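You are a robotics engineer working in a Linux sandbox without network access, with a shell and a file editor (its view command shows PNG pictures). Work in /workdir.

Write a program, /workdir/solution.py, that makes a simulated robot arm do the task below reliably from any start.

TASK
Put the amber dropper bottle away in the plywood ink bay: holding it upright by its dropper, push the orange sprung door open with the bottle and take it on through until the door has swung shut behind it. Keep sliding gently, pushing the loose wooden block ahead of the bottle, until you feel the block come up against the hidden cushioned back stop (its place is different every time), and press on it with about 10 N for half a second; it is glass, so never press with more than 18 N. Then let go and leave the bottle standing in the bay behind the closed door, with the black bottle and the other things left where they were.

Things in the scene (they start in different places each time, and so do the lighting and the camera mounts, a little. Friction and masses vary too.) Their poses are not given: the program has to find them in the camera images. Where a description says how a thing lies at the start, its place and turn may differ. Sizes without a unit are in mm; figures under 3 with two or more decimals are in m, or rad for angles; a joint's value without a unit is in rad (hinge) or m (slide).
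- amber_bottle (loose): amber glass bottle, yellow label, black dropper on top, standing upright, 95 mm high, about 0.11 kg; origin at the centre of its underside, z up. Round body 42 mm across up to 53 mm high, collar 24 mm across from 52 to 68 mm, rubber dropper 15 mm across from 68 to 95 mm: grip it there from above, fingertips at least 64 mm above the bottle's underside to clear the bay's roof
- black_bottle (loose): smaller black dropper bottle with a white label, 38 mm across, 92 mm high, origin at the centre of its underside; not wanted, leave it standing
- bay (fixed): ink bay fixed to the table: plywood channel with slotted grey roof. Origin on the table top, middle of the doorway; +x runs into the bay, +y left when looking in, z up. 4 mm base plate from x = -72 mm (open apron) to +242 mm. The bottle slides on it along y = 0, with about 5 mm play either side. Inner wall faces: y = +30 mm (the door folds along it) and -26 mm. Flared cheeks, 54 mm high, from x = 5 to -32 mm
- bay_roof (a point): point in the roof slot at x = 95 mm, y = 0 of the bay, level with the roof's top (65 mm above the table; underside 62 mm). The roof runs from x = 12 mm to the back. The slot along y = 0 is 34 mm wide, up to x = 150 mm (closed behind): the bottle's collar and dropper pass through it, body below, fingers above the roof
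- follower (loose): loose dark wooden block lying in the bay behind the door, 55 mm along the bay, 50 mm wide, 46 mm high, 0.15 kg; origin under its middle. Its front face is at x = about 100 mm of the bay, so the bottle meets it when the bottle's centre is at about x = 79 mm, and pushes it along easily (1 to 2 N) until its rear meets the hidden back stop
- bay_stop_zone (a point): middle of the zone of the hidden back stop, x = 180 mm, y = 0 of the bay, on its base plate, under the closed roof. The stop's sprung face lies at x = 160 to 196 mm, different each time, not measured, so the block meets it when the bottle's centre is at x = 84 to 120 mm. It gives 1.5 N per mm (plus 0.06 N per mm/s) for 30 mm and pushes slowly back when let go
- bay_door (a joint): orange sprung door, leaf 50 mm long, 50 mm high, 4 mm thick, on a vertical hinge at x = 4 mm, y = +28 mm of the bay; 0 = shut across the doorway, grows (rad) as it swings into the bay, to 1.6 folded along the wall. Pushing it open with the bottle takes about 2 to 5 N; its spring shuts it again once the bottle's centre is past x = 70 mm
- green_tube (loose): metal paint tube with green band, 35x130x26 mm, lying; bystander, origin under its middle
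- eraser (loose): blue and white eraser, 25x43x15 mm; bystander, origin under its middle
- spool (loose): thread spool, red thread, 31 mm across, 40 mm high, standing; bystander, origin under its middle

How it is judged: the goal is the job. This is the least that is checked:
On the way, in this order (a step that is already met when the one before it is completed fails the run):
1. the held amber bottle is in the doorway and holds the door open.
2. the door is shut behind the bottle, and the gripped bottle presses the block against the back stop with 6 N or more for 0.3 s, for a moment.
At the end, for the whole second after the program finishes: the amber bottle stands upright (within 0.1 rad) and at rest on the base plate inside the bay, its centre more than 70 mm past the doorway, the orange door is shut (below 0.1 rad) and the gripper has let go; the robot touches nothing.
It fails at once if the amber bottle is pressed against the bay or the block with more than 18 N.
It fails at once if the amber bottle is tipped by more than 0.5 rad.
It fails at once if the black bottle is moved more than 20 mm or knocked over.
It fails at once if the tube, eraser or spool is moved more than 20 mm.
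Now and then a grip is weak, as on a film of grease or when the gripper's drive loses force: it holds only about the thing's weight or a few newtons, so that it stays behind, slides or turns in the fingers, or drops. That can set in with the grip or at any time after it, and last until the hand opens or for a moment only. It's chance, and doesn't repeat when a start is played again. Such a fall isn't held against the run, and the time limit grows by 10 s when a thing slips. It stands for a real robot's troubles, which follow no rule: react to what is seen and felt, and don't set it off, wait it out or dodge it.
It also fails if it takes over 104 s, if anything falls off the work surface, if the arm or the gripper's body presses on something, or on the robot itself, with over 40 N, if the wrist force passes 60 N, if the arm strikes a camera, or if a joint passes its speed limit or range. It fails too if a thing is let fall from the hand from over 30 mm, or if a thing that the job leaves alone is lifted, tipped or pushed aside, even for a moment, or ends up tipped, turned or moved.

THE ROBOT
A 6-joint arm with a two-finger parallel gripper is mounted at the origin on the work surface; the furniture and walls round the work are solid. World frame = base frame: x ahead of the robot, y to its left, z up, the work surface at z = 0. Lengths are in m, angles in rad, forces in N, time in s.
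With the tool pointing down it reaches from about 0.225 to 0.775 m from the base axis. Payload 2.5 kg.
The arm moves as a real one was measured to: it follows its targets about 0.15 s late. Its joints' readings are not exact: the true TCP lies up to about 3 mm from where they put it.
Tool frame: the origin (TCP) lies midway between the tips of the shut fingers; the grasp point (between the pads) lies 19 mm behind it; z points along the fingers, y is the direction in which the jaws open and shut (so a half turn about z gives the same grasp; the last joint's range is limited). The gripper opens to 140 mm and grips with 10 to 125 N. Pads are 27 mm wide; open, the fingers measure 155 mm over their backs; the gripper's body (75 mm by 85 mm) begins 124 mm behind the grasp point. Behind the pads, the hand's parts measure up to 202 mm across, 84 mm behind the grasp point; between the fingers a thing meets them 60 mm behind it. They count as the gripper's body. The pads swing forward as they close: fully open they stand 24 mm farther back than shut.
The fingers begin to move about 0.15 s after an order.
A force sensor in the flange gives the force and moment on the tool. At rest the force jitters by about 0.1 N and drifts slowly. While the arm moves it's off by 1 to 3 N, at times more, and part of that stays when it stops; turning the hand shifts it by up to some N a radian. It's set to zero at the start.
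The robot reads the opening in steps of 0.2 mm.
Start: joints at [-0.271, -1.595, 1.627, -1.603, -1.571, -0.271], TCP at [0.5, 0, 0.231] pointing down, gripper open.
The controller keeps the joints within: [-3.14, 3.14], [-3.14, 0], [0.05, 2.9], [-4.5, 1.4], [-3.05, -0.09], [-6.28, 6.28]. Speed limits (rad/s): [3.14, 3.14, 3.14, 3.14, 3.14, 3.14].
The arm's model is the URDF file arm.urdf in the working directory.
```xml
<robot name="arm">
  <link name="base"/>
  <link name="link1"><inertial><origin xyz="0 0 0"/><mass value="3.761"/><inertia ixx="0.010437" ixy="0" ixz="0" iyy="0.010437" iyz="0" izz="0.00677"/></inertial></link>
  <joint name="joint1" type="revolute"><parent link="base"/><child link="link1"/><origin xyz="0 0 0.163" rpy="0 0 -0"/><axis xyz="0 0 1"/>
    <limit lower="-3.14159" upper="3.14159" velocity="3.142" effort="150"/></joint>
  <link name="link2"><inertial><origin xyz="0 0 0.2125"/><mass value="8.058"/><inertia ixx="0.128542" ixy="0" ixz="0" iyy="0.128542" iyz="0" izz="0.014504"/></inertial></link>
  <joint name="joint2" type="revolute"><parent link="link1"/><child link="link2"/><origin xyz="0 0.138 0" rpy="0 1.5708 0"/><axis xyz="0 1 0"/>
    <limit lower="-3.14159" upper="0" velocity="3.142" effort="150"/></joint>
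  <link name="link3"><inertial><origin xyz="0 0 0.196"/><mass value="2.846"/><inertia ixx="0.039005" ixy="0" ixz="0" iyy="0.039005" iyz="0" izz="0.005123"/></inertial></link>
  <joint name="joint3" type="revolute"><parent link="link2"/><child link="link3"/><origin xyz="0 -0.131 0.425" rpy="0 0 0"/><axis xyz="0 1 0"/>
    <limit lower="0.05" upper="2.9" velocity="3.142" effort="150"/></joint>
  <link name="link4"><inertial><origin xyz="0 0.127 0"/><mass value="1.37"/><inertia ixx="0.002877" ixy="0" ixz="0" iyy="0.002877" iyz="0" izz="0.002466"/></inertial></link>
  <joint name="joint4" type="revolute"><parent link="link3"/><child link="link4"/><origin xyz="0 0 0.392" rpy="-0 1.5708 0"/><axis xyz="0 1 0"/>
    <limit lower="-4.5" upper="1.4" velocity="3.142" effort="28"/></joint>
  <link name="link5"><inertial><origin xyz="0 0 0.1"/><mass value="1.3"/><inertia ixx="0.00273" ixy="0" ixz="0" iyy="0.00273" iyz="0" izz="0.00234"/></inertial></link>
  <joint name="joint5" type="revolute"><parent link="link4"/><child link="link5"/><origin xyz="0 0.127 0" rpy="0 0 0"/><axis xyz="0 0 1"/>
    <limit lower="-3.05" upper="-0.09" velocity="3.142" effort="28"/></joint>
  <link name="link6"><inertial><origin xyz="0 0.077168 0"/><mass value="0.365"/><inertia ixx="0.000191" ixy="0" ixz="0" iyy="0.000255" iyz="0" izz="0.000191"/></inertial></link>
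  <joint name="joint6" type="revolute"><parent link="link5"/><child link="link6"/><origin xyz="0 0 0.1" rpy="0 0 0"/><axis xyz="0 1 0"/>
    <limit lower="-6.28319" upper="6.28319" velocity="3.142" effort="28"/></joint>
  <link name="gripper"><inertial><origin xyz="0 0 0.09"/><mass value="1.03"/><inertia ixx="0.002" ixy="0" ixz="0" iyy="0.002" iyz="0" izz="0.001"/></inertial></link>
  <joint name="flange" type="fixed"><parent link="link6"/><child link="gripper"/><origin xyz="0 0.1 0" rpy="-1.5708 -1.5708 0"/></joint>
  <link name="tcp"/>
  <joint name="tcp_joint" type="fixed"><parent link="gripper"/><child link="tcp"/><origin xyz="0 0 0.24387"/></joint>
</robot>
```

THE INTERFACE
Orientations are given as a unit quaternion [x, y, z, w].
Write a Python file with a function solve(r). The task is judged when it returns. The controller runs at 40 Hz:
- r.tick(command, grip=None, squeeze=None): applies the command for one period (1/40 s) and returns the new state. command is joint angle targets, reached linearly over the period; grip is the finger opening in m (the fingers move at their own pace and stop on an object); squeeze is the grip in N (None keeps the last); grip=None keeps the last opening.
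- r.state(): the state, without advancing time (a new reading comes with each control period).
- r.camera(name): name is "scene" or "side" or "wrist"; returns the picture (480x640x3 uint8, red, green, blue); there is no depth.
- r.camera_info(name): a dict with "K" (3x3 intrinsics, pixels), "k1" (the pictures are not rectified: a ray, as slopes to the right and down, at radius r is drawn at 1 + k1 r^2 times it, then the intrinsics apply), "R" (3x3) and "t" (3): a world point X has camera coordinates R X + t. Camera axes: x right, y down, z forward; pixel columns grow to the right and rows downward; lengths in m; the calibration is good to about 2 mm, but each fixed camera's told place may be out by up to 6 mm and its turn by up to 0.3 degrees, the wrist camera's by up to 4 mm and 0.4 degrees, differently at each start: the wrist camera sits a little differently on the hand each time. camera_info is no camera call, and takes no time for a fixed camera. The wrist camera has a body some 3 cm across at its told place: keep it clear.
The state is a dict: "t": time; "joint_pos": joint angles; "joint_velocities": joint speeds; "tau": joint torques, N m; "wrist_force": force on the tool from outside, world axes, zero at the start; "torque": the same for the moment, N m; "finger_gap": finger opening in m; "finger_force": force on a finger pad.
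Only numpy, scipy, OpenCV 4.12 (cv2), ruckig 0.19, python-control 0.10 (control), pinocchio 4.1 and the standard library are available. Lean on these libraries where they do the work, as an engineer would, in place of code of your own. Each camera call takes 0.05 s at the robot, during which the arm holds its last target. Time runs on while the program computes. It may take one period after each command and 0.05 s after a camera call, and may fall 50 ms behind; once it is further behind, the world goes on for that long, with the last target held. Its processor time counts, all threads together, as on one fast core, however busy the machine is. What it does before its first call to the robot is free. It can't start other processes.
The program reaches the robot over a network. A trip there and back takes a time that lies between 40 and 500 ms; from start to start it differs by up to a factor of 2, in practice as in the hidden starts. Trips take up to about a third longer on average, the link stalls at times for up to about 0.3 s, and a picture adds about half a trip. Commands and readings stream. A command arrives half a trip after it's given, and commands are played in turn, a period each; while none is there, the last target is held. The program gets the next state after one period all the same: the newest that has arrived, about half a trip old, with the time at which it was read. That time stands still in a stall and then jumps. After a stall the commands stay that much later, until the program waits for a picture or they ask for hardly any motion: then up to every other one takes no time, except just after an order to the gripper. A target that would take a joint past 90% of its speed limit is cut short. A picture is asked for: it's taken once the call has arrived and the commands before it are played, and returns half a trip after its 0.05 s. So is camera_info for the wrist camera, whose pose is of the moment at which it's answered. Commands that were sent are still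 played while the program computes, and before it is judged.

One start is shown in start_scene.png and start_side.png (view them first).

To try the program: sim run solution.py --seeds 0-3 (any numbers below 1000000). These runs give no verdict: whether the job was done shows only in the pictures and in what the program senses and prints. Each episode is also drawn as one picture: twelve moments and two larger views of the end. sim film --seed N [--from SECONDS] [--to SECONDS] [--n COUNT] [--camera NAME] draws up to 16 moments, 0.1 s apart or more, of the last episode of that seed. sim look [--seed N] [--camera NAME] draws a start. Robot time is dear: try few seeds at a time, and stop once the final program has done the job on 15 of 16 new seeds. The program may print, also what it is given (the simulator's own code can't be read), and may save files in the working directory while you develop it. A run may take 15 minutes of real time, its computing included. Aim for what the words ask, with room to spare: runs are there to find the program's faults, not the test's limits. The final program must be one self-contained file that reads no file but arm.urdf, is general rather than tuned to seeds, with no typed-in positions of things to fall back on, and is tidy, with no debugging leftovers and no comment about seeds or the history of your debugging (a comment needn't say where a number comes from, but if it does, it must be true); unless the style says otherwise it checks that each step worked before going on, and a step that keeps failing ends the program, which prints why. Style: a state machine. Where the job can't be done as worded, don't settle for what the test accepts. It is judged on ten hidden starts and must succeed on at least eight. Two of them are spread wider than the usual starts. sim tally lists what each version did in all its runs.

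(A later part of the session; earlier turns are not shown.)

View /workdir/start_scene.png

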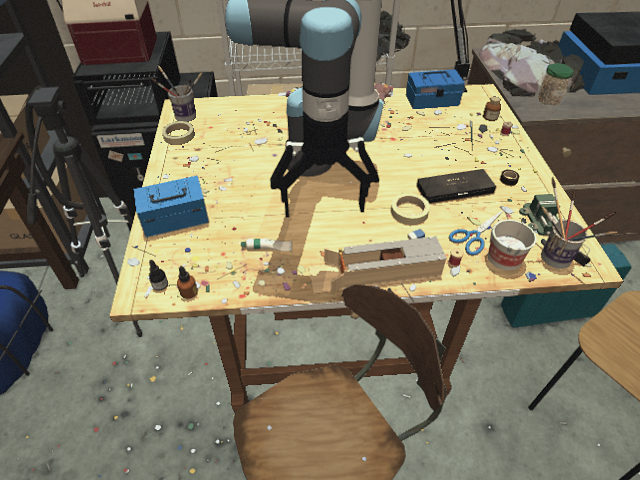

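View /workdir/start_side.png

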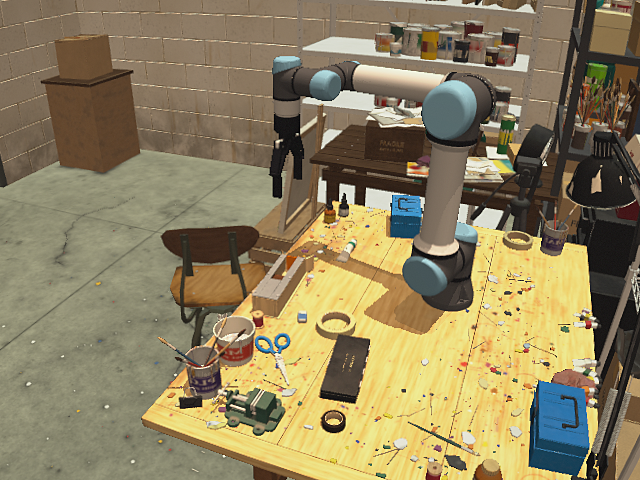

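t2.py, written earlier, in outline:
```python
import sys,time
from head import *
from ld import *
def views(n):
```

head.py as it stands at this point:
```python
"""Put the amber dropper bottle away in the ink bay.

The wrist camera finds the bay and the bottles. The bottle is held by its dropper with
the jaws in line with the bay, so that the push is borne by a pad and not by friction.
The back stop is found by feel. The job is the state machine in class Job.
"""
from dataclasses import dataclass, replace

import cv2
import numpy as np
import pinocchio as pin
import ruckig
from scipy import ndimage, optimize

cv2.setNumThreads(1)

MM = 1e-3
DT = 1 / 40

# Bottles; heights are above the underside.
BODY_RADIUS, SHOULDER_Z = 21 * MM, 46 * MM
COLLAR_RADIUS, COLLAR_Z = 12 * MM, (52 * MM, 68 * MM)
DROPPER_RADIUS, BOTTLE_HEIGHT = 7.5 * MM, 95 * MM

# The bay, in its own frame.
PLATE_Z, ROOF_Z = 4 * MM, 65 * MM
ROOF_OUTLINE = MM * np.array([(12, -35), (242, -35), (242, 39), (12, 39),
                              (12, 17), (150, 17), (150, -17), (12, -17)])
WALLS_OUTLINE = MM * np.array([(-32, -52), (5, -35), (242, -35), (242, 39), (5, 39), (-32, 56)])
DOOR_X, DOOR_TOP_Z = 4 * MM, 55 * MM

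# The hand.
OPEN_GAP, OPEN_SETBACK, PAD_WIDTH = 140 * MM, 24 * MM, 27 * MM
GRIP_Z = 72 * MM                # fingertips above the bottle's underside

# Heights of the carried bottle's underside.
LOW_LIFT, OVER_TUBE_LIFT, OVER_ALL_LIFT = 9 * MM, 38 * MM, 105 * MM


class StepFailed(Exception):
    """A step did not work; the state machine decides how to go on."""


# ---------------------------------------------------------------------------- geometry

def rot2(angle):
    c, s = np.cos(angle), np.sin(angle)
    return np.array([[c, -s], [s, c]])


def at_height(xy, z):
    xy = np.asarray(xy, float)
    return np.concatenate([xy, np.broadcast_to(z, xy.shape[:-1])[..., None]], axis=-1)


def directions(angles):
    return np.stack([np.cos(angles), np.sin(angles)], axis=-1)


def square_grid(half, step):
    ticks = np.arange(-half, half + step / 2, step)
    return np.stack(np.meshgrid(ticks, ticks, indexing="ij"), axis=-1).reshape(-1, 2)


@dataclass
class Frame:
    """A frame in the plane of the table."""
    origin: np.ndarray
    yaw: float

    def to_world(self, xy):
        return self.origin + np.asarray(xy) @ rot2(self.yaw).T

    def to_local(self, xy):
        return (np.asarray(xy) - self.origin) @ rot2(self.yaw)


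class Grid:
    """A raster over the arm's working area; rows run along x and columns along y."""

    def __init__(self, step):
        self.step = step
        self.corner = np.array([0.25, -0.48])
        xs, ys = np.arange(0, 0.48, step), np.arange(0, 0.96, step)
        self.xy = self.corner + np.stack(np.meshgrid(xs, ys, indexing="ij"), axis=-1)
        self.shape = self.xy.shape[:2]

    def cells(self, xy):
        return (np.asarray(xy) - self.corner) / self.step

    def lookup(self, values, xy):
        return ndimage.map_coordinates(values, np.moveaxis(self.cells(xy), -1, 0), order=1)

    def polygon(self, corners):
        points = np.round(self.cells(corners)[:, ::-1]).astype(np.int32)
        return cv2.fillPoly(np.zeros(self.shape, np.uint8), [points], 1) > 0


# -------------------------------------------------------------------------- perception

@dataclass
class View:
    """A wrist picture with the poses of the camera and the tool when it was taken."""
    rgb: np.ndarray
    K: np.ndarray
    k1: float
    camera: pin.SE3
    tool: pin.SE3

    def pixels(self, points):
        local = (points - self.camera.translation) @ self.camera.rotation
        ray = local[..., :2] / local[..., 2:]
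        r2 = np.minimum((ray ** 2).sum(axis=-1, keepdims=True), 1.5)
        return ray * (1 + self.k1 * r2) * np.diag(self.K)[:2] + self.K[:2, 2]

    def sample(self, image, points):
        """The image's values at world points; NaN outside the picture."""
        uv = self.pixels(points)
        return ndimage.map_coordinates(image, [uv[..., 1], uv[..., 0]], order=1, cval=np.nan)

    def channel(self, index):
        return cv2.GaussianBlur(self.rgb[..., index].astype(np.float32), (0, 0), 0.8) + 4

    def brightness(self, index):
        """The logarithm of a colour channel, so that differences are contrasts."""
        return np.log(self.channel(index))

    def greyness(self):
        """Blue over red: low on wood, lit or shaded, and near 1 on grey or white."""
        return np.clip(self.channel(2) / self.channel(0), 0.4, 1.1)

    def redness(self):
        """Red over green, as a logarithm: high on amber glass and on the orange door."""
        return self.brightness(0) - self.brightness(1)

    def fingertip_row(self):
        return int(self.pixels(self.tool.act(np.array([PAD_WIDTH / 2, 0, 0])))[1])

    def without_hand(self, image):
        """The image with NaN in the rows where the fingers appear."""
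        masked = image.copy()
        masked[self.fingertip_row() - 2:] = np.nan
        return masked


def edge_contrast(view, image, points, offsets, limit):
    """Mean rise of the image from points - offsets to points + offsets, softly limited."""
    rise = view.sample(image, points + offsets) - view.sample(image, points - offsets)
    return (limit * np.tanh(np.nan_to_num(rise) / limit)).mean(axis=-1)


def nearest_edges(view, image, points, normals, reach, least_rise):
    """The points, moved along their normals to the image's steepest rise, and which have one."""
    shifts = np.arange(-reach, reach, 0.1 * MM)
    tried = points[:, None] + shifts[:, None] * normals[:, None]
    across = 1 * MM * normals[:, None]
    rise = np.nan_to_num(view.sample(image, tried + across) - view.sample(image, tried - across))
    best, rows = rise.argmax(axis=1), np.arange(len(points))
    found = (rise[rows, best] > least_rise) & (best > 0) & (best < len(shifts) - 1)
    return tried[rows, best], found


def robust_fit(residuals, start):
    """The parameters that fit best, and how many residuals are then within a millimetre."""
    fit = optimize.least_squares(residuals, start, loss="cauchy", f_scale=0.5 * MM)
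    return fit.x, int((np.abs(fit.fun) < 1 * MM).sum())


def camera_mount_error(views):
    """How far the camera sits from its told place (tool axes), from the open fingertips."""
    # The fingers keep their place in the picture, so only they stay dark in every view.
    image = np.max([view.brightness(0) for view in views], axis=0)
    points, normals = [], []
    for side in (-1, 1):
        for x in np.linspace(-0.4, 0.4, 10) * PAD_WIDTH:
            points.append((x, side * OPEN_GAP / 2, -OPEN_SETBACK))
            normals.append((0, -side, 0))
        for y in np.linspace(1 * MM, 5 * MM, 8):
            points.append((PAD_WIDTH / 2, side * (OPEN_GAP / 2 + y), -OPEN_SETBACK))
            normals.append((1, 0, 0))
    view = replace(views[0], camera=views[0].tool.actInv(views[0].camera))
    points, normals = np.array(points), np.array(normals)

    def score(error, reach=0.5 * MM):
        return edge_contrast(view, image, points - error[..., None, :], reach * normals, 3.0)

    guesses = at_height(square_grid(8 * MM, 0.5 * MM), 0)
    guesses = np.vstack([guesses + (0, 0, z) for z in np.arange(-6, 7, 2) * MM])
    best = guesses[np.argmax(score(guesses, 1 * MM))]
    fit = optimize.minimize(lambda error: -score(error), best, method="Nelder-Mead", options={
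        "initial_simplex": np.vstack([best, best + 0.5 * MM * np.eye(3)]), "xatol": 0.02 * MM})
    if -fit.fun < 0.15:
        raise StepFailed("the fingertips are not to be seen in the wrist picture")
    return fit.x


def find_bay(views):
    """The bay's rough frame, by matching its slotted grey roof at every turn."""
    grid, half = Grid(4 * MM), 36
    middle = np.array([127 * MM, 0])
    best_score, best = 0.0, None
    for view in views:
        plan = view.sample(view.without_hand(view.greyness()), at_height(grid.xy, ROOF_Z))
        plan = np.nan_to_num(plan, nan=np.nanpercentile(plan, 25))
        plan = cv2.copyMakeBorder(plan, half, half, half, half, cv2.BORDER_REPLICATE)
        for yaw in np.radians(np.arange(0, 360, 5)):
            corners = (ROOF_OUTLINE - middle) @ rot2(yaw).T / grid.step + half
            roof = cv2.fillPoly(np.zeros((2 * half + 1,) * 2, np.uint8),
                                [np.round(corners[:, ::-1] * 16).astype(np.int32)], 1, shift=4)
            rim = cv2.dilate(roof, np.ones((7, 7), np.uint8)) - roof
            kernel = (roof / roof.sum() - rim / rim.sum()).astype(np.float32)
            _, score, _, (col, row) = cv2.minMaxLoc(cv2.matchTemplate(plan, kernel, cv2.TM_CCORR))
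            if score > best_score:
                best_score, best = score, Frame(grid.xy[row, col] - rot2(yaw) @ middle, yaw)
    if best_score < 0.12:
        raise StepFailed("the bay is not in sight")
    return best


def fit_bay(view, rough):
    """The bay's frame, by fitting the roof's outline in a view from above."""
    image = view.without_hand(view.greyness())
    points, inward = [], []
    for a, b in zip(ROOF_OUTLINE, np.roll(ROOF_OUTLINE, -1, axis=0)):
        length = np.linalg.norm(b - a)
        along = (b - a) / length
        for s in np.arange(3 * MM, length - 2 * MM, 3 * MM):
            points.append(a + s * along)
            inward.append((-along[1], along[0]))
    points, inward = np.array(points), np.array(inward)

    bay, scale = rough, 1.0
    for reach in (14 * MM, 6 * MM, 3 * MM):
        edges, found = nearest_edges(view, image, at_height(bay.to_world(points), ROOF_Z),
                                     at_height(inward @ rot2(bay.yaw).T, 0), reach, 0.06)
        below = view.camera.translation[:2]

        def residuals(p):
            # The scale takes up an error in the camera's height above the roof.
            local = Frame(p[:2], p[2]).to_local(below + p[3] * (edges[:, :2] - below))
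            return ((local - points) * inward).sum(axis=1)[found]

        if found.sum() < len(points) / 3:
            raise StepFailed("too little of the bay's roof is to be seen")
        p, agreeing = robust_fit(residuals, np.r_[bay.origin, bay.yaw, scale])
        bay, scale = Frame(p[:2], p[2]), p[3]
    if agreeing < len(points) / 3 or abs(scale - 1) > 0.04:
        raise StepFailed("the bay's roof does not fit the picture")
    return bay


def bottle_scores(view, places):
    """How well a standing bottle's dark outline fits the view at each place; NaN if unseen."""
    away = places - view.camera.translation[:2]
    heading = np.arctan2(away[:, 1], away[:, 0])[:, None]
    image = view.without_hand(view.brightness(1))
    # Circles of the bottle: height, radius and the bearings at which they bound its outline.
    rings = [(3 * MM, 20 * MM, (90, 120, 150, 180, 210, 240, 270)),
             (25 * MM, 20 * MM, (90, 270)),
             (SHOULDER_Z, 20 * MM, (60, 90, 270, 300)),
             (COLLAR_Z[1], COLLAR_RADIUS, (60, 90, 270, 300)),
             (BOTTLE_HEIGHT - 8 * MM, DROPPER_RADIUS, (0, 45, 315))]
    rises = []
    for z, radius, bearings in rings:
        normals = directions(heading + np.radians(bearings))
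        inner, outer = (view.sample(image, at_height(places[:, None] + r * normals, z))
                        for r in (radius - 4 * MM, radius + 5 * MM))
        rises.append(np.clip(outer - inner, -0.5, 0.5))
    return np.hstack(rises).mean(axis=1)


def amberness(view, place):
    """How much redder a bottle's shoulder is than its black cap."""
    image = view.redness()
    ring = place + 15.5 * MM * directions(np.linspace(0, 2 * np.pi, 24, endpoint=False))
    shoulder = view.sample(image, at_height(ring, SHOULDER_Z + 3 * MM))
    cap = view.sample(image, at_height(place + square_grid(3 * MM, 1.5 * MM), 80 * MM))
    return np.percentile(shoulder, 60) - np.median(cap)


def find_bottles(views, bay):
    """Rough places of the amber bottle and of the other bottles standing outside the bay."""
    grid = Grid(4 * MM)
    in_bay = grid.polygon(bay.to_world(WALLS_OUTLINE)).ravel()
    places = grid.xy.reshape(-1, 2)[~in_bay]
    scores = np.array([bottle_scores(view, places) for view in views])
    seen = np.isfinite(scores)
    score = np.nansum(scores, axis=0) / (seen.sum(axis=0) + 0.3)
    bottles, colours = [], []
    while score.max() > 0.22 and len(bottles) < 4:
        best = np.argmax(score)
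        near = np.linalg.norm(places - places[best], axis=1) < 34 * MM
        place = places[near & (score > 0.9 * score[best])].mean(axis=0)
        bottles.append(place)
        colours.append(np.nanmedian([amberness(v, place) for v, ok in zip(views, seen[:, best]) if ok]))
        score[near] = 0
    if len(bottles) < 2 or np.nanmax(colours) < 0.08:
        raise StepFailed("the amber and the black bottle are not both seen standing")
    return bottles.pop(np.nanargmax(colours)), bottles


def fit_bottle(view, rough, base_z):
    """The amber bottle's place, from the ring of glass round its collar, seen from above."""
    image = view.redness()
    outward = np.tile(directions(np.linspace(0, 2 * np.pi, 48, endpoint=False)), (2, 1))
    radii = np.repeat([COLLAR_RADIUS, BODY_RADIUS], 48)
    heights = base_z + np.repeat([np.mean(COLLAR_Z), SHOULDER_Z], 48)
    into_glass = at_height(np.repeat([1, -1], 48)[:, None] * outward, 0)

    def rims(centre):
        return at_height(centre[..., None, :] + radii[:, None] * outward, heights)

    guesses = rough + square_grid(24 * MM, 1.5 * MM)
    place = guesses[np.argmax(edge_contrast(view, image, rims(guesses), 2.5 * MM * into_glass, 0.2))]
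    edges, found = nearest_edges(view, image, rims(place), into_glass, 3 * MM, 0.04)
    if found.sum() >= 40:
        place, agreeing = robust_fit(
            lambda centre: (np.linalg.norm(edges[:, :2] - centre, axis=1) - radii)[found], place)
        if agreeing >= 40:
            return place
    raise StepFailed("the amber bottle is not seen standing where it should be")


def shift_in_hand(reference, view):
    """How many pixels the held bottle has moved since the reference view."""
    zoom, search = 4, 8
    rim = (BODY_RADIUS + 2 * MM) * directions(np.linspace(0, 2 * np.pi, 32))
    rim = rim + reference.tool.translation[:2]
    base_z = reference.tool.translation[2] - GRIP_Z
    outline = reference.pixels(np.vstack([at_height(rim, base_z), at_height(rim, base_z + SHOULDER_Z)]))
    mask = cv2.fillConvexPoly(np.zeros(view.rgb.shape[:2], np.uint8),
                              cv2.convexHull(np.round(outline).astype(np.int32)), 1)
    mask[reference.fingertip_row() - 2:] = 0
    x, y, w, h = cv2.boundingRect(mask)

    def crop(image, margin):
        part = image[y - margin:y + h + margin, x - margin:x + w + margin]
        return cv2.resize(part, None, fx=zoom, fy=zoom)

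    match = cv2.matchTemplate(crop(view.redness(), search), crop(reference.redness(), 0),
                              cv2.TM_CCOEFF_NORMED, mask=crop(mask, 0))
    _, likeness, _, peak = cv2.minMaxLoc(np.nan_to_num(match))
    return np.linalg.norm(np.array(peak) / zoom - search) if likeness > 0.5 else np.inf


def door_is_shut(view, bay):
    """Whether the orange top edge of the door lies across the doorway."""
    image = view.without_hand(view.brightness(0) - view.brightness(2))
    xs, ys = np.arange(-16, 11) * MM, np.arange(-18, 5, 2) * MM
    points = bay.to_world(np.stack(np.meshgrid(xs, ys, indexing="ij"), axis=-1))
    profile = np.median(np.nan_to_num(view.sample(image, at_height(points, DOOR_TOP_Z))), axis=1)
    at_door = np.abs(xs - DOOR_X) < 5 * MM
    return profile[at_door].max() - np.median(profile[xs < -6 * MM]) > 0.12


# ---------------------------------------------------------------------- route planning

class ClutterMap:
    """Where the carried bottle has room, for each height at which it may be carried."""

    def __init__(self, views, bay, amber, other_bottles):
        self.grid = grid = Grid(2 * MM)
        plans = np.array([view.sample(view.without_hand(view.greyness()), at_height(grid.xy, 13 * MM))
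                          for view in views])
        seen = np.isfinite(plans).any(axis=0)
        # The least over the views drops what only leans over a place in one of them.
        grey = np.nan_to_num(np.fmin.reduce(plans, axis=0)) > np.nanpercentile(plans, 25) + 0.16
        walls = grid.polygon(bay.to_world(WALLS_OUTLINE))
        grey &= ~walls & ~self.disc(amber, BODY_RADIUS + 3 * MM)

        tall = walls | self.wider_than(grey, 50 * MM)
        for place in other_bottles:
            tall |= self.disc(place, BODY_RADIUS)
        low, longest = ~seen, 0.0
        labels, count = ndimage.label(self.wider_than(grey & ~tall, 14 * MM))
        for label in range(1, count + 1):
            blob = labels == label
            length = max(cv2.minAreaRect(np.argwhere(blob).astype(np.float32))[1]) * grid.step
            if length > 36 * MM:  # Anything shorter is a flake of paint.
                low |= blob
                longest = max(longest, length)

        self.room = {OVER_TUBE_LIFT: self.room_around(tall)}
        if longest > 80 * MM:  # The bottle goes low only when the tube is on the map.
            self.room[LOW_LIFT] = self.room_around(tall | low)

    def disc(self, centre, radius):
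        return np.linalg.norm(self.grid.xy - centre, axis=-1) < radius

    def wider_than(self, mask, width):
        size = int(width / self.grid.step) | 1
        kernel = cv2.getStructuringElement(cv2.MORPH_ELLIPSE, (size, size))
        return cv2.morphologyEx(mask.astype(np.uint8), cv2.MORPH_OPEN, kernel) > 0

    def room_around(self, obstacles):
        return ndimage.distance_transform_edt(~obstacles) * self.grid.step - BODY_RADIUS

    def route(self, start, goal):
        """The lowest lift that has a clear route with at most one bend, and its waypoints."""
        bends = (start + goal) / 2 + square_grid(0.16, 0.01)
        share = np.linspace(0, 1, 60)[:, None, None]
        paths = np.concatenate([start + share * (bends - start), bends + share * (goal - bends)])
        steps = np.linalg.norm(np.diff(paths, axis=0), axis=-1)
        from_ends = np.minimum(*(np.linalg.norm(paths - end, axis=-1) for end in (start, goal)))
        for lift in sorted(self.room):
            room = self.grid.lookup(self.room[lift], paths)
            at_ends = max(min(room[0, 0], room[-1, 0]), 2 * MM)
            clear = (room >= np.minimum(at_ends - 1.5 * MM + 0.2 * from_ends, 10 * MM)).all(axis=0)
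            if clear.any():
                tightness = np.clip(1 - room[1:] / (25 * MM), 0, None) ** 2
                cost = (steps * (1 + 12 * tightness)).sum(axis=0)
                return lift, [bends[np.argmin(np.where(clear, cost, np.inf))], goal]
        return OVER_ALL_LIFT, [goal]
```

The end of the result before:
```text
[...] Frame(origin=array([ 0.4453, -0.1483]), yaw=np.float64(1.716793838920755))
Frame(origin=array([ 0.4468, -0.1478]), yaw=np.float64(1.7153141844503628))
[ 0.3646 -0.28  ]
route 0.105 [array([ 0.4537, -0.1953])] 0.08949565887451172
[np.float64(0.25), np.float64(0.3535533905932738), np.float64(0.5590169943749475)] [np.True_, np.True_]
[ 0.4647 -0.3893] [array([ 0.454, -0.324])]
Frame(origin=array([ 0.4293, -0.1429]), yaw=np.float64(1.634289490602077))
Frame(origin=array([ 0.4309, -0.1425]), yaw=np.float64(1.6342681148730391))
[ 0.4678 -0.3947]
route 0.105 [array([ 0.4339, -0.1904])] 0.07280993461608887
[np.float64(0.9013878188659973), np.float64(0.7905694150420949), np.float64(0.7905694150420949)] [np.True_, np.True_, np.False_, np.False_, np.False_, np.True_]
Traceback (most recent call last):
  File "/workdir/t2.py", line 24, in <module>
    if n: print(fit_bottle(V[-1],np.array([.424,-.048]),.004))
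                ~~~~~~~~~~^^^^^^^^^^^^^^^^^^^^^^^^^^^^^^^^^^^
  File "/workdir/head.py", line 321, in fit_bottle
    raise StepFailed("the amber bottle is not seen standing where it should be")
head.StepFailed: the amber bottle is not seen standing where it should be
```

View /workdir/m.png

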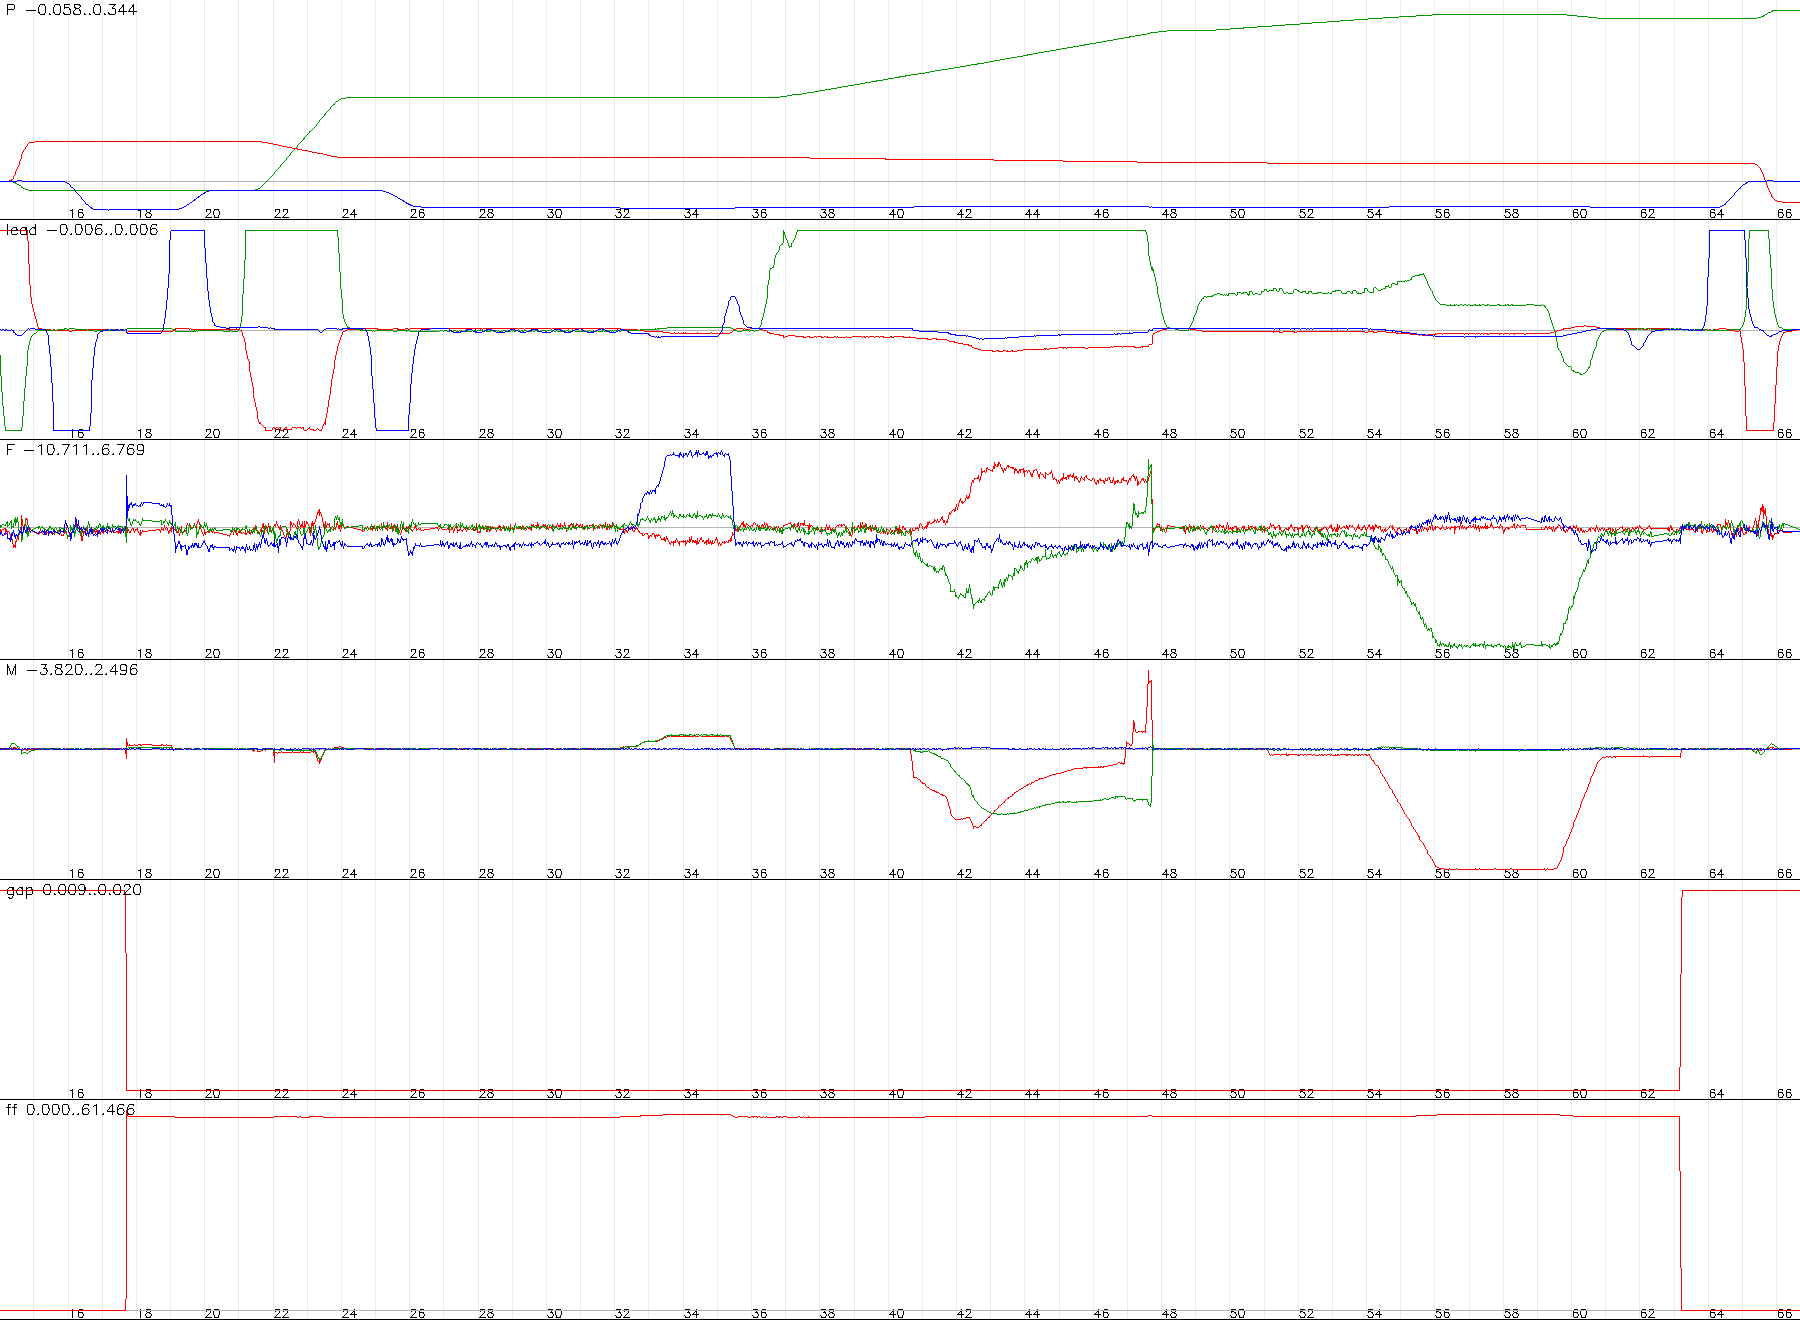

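```bash
cd /workdir; sed -i 's/^    if n: print(fit_bottle.*//' t2.py; python3 t2.py | tail -26; python3 -c "
from t2 import *
import head
V=views(1); W=views(0)
def rf(res,st):
    p,n=robust_fit(res,st); r=res(p); print(len(r),n,np.round(r*1e3,1)); return p,n
head.robust_fit=rf
fit_bottle(V[5],np.array([.465,-.39]),0); fit_bottle(W[5],np.array([.365,-.28]),0)
try: fit_bottle(V[-1],np.array([.424,-.048]),.004)
except Exception as e: print(e)
a=[cv2.resize(v.rgb[60:210,240:440],None,fx=3,fy=3) for v in (W[5],V[5],V[-1])]
b=[cv2.resize(np.dstack([np.clip(v.redness()*300+30,0,255).astype('u1')]*3)[60:210,240:440],None,fx=3,fy=3) for v in (W[5],V[5],V[-1])]
c=[cv2.resize(v.rgb[170:320,260:460],None,fx=3,fy=3) for v in V[10:13]]
cv2.imwrite('m1.png',np.vstack([np.hstack(x) for x in (a,b,c)])[...,::-1])
"
```

View /workdir/m.png

View /workdir/m1.png

```text
[ 0.3647 -0.2773] [array([ 0.4347, -0.338 ])]
Frame(origin=array([ 0.4453, -0.1483]), yaw=np.float64(1.716793838920755))
Frame(origin=array([ 0.4468, -0.1478]), yaw=np.float64(1.7153141844503628))
[ 0.3646 -0.28  ]
route 0.105 [array([ 0.4537, -0.1953])] 0.08451390266418457
[np.float64(0.25), np.float64(0.3535533905932738), np.float64(0.5590169943749475)] [np.True_, np.True_]
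[ 0.4647 -0.3893] [array([ 0.454, -0.324])]
Frame(origin=array([ 0.4293, -0.1429]), yaw=np.float64(1.634289490602077))
Frame(origin=array([ 0.4309, -0.1425]), yaw=np.float64(1.6342681148730391))
[ 0.4678 -0.3947]
route 0.105 [array([ 0.4339, -0.1904])] 0.07228446006774902
[np.float64(0.9013878188659973), np.float64(0.7905694150420949), np.float64(0.7905694150420949)] [np.True_, np.True_, np.False_, np.False_, np.False_, np.True_]
96 41 [-2.4 -1.9 -2.5 -2.2 -2.7 -2.6 -3.1 -2.7 -3.1 -3.  -2.8 -2.5 -2.5 -2.3
 -2.  -2.6 -2.1 -2.1 -1.9 -1.6 -1.6 -1.1 -1.  -0.6 -0.5 -0.4 -0.3 -0.5
 -0.1 -0.   0.1 -0.1  0.1  0.   0.2  0.2 -0.  -0.3 -0.2 -0.3 -0.5 -0.6
 -0.9 -1.  -1.2 -1.4 -1.5 -1.4 -2.1 -2.8 -2.6 -2.8 -2.8 -2.9 -2.8 -2.9
 -2.9 -3.  -2.8 -2.6 -2.6 -2.4 -2.1 -2.  -1.5 -1.6 -1.2 -0.9 -0.8 -0.8
 -0.8 -0.5 -0.2 -0.   0.3  0.3 -0.2 -0.  -0.1  0.  -0.   0.1 -0.1 -0.2
 -0.1 -0.4 -0.8 -1.  -1.2 -1.2 -1.2 -1.4 -1.7 -1.9 -2.1 -2.3]
96 48 [-1.  -1.6 -1.2 -1.  -0.8 -0.5 -1.  -0.4 -0.7 -0.3 -0.6 -0.4  0.1 -0.
  0.1 -0.2  0.2  0.  -0.2 -0.2 -0.2  0.  -0.4 -0.2 -0.6 -0.9 -0.6 -1.2
 -0.4 -1.2 -0.9 -1.7 -1.4 -1.5 -1.2 -1.9 -1.7 -2.  -1.9 -2.4 -1.9 -2.3
 -1.8 -2.2 -1.5 -2.  -1.4 -1.6 -1.4 -1.3 -1.  -1.1 -0.8 -0.6 -0.6 -0.3
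 -0.2 -0.1 -0.1  0.4  0.1 -0.   0.1 -0.  -0.   0.  -0.2 -0.1 -0.4 -0.4
 -0.3 -0.3  0.7 -0.4 -1.1 -1.1 -1.5 -1.5 -1.4 -1.5 -1.7 -2.  -1.9 -2.2
 -2.2 -2.5 -2.4 -2.7 -2.2 -2.3 -2.1 -2.2 -2.2 -2.1 -1.7 -1.7]
86 37 [-2.6 -2.7 -3.2 -2.8 -2.9 -2.9 -2.7 -2.5 -2.4 -2.1 -1.6 -1.8 -1.7 -1.5
 -1.1 -1.2 -1.1 -0.8 -0.6 -0.4 -0.4  0.1 -0.3  0.1 -0.1 -0.   0.1 -0.1
  0.2  0.1 -0.1 -0.4  0.  -0.6 -0.6 -0.6 -0.4 -1.2 -1.3 -1.7 -1.6 -1.7
 -1.8 -2.  -2.2 -2.5 -2.6 -2.3 -3.3 -2.7 -2.9 -2.6 -2.4 -2.  -1.4 -1.7
 -1.2 -1.  -0.3 -0.7 -0.2 -0.   0.2  0.3 -0.2 -0.9 -1.4 -1.3  0.   0.7
  0.4  0.2 -0.4 -0.6 -0.6 -0.8 -1.3 -1.4 -1.4 -1.7 -1.9 -2.2 -2.5 -2.6
 -2.3 -3.3]
the amber bottle is not seen standing where it should be
Traceback (most recent call last):
  File "/workdir/t2.py", line 30, in <module>
    bay=fit_bay(V[1],find_bay(V)); a,o=find_bottles(V,bay); print(a,o); out.append(draw(V,bay,a,o))
                                       ~~~~~~~~~~~~^^^^^^^
  File "/workdir/head.py", line 298, in find_bottles
    raise StepFailed("the amber and the black bottle are not both seen standing")
head.StepFailed: the amber and the black bottle are not both seen standing
```

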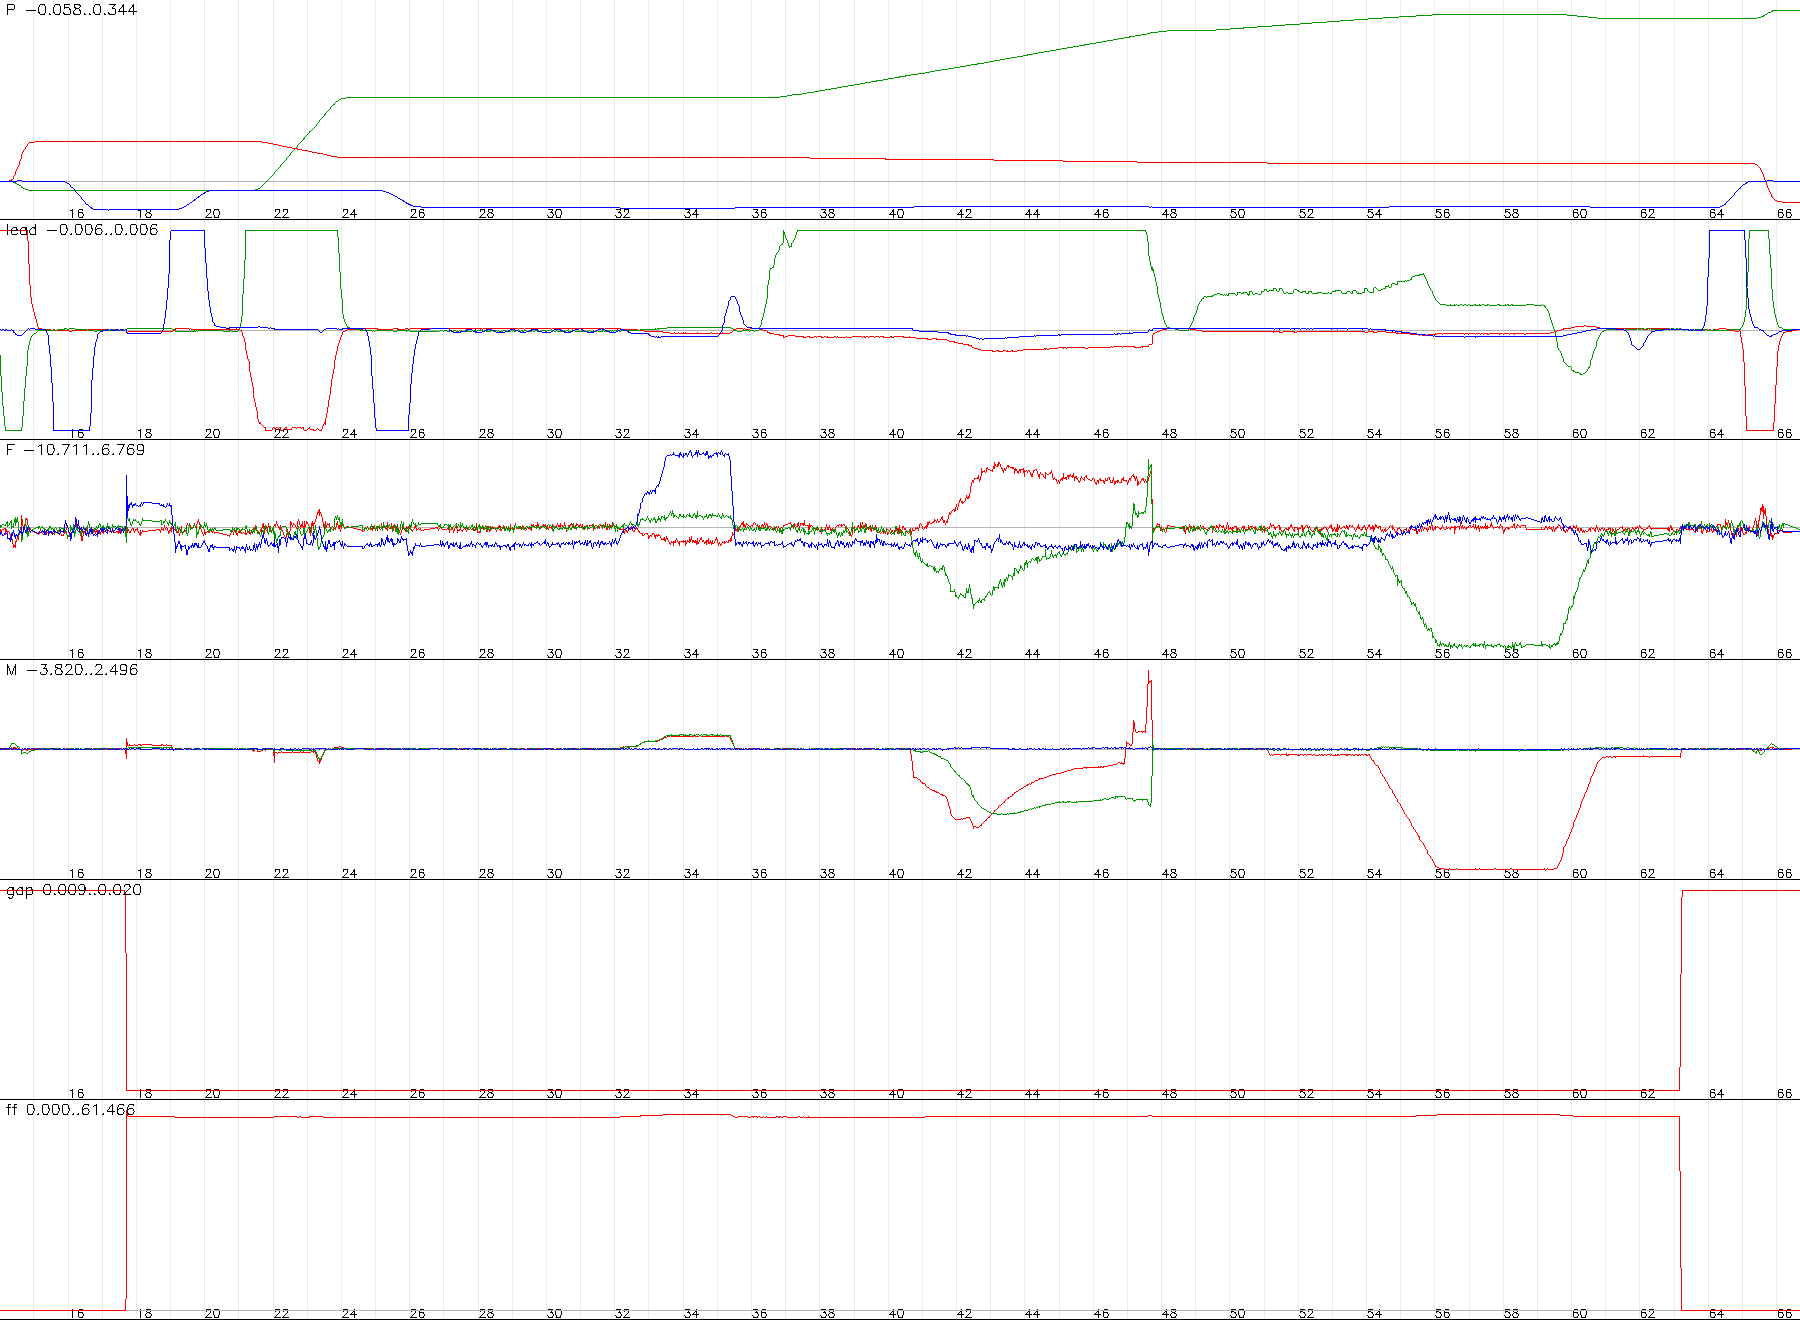

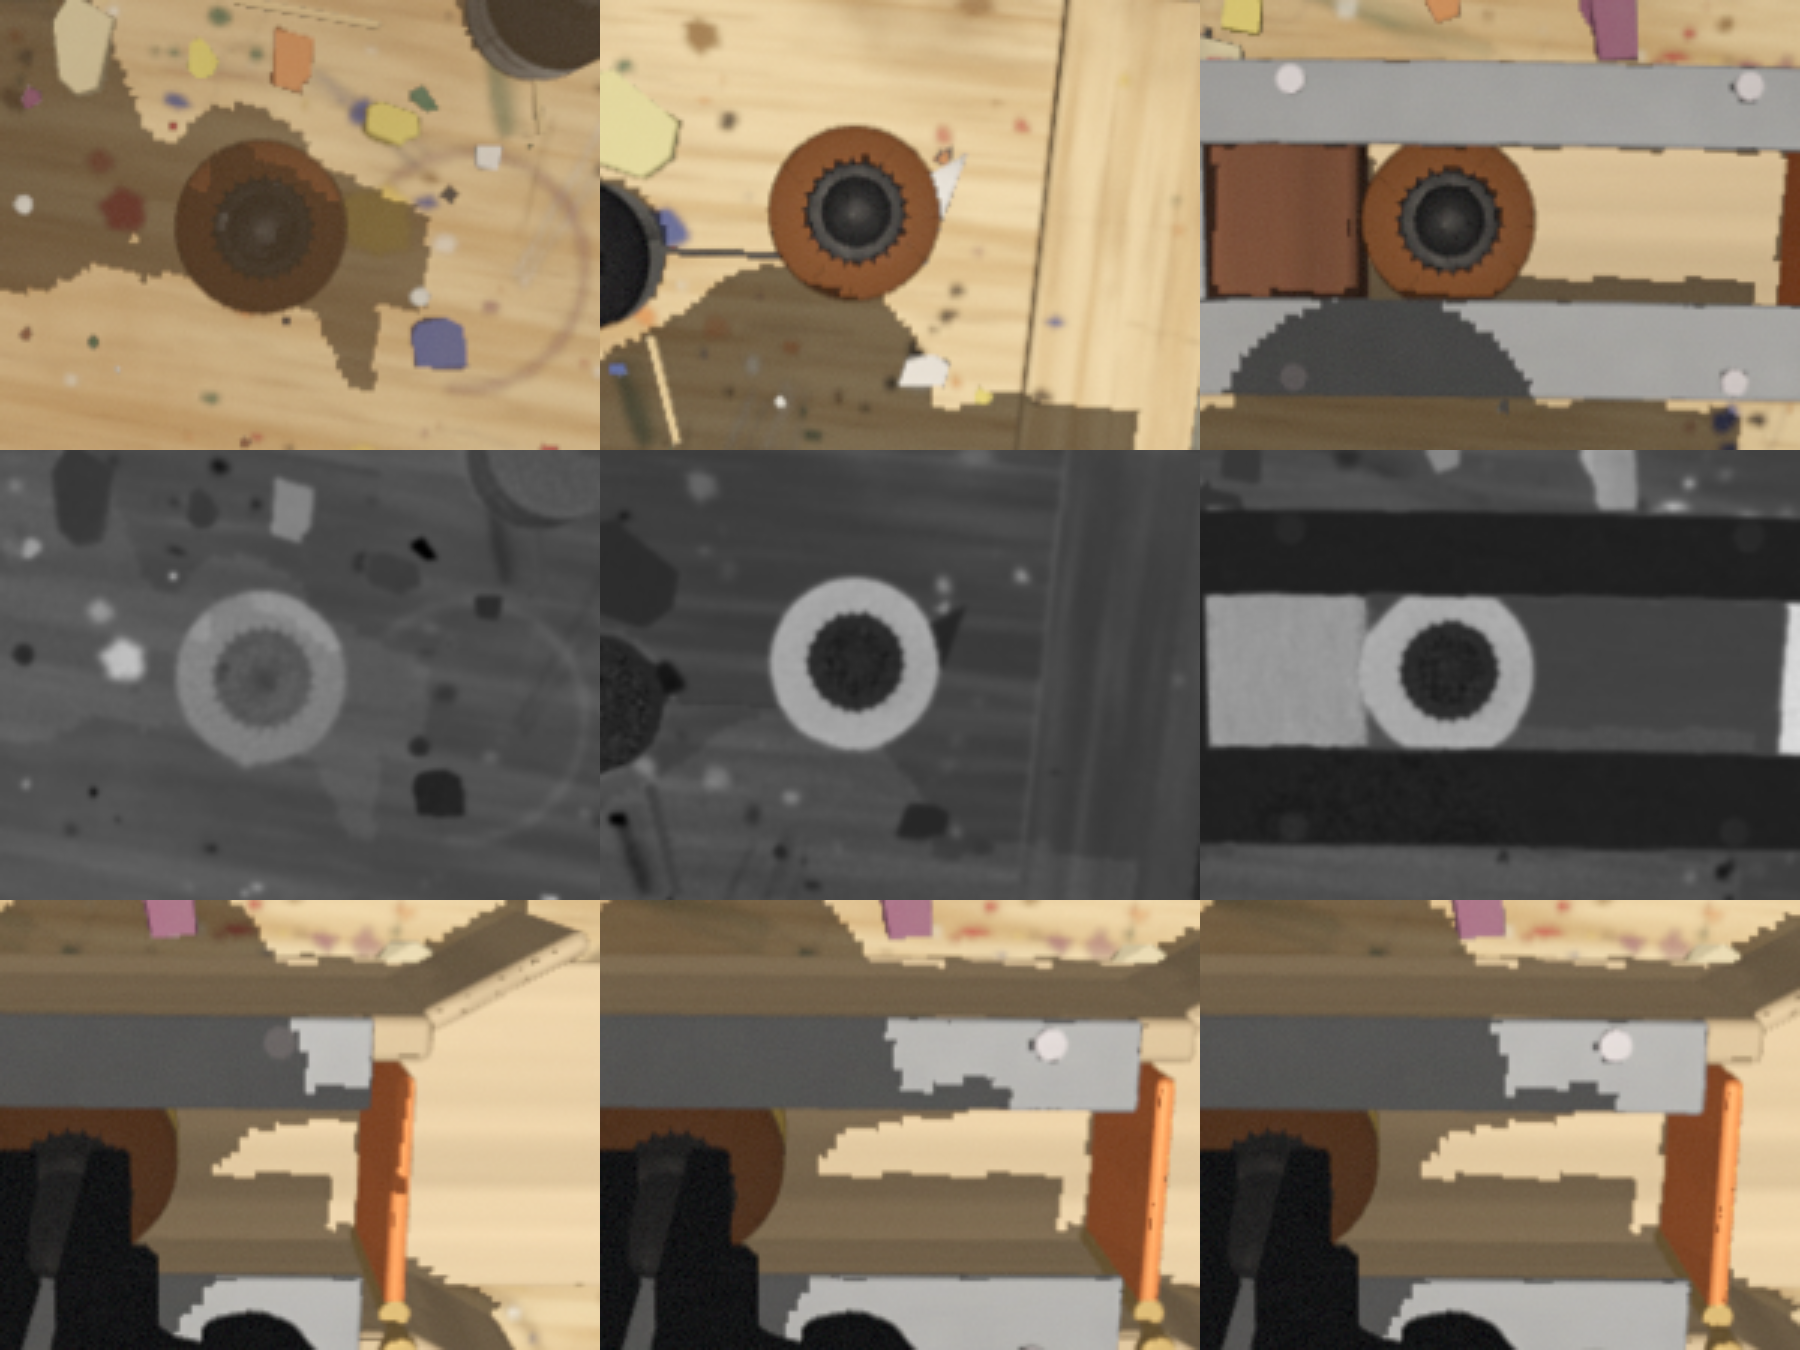

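```bash
cd /workdir; python3 - <<'E'
s=open('head.py').read()
s=s.replace('''    """The parameters that fit best, and how many residuals are then within a millimetre."""''','''    """The parameters that fit best, and which residuals are then within a millimetre."""''')
s=s.replace("return fit.x, int((np.abs(fit.fun) < 1 * MM).sum())","return fit.x, np.abs(fit.fun) < 1 * MM")
s=s.replace("if agreeing < len(points) / 3","if agreeing.sum() < len(points) / 3")
i=s.index('    outward = np.tile'); j=s.index('def shift_in_hand')
s=s[:i]+'''    outward = np.tile(directions(np.linspace(0, 2 * np.pi, 48, endpoint=False)), (2, 1))
    rim = np.repeat([0, 1], 48)  # 0: the ring's inner rim, 1: its outer rim
    radii = np.array([COLLAR_RADIUS, BODY_RADIUS]) - 1 * MM
    heights = base_z + np.array([np.mean(COLLAR_Z), SHOULDER_Z])[rim]
    into_glass = at_height((1 - 2 * rim)[:, None] * outward, 0)

    def rims(centre):
        return at_height(centre[..., None, :] + radii[rim, None] * outward, heights)

    guesses = rough + square_grid(24 * MM, 1.5 * MM)
    place = guesses[np.argmax(edge_contrast(view, image, rims(guesses), 2 * MM * into_glass, 0.2))]
    edges, found = nearest_edges(view, image, rims(place), into_glass, 3 * MM, 0.025)
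    edges, rim = edges[found, :2], rim[found]
    if len(edges) >= 40:
        p, agreeing = robust_fit(lambda p: np.linalg.norm(edges - p[:2], axis=1) - p[2:][rim],
                                 np.r_[place, radii])
        inner, outer = np.bincount(rim[agreeing], minlength=2)
        if inner >= 24 and outer >= 12 and np.abs(p[2:] - radii).max() < 2 * MM:
            return p[:2]
    raise StepFailed("the amber bottle is not seen standing where it should be")


'''+s[j:]
s=s.replace("    if len(bottles) < 2 or np.nanmax(colours) < 0.08:\n","    print('dbg',bottles,colours)\n    if len(bottles) < 2:\n")
s=s.replace("image = view.without_hand(view.brightness(0) - view.brightness(2))","image = view.redness()")
s=s.replace("np.median(profile[xs < -6 * MM]) > 0.12","np.median(profile[xs < -6 * MM]) > 0.08")
open('head.py','w').write(s)
E
rm m.png; python3 t2.py
```

View /workdir/m.png

```text
dbg [array([ 0.3647, -0.2773]), array([ 0.4347, -0.338 ])] [np.float32(0.17757466), np.float32(0.0019433126)]
[ 0.3647 -0.2773] [array([ 0.4347, -0.338 ])]
Frame(origin=array([ 0.4453, -0.1483]), yaw=np.float64(1.716793838920755))
Frame(origin=array([ 0.4468, -0.1478]), yaw=np.float64(1.7153141844503628))
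[ 0.3653 -0.2792]
route 0.105 [array([ 0.4537, -0.1953])] 0.08387923240661621
[np.float64(0.25), np.float64(0.3535533905932738), np.float64(0.5590169943749475)] [np.True_, np.True_]
dbg [array([ 0.4647, -0.3893]), array([ 0.454, -0.324])] [np.float32(0.43985742), np.float32(0.01087741)]
[ 0.4647 -0.3893] [array([ 0.454, -0.324])]
Frame(origin=array([ 0.4293, -0.1429]), yaw=np.float64(1.634289490602077))
Frame(origin=array([ 0.4309, -0.1425]), yaw=np.float64(1.6342681148730391))
[ 0.4682 -0.3932]
route 0.105 [array([ 0.4339, -0.1904])] 0.07208514213562012
[np.float64(0.9013878188659973), np.float64(0.7905694150420949), np.float64(0.7905694150420949)] [np.True_, np.True_, np.True_, np.True_, np.True_, np.True_]
dbg [array([ 0.43, -0.34]), array([ 0.374, -0.268])] [np.float32(0.012591615), np.float32(-0.0019076541)]
[ 0.43 -0.34] [array([ 0.374, -0.268])]
route 0.105 [array([ 0.4516, -0.1942])] 0.07106494903564453
dbg [array([ 0.416, -0.316]), array([ 0.456, -0.25 ])] [np.float32(0.0147877745), np.float32(0.21981725)]
[ 0.456 -0.25 ] [array([ 0.416, -0.316])]
route 0.105 [array([ 0.4625, -0.0629])] 0.07577085494995117
dbg [array([ 0.38 , -0.302]), array([ 0.456, -0.28 ])] [np.float32(0.2382361), np.float32(0.022618942)]
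[ 0.38  -0.302] [array([ 0.456, -0.28 ])]
route 0.105 [array([ 0.4551, -0.0644])] 0.08405137062072754
dbg [array([ 0.464, -0.39 ]), array([ 0.4487, -0.3227])] [np.float32(0.4374289), np.float32(0.06268632)]
[ 0.464 -0.39 ] [array([ 0.4487, -0.3227])]
route 0.105 [array([ 0.4325, -0.1886])] 0.0768892765045166
[[  40.7417  446.1442 -145.1237   78.1751   -0.252    -6.8857   -1.1974]
 [  40.7917  446.0447 -144.5746   78.1888   -0.6875   -7.0563   -1.0118]
 [  40.8667  445.8635 -143.7174   78.1767   -0.8608   -7.3074   -0.799 ]
 [  40.9083  445.7664 -143.1606   78.1586   -1.2013   -5.8391   -0.4756]
 [  40.9417  445.6905 -142.7437   78.1615   -1.1272   -6.3308   -1.0467]
 [  41.0083  445.5524 -141.9778   78.1512   -1.7498   -6.4872   -0.9466]
 [  41.0667  445.4286 -141.2961   78.142    -1.8361   -6.6803   -1.1694]
 [  41.125   445.3017 -140.6377   78.1446   -1.7735   -6.706    -1.0742]
 [  41.125   445.3017 -140.6377   78.1446   -1.7735   -6.706    -1.0742]
 [  41.175   445.1852 -140.0359   78.126    -1.9758   -6.8142   -1.1703]
 [  41.2583  445.0135 -139.0828   78.1339   -1.9334   -7.1826   -1.5097]
 [  41.325   444.8416 -138.3343   78.1269   -2.4005   -7.5752   -1.3723]
 [  41.3667  444.7152 -137.8949   78.1173   -3.2504   -8.0704   -1.3594]
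 [  41.4083  444.5923 -137.4619   78.11     -3.5411   -8.5081   -1.3494]
 [  41.45    444.474  -137.0325   78.1219   -3.8631   -9.0857   -1.4889]]
```

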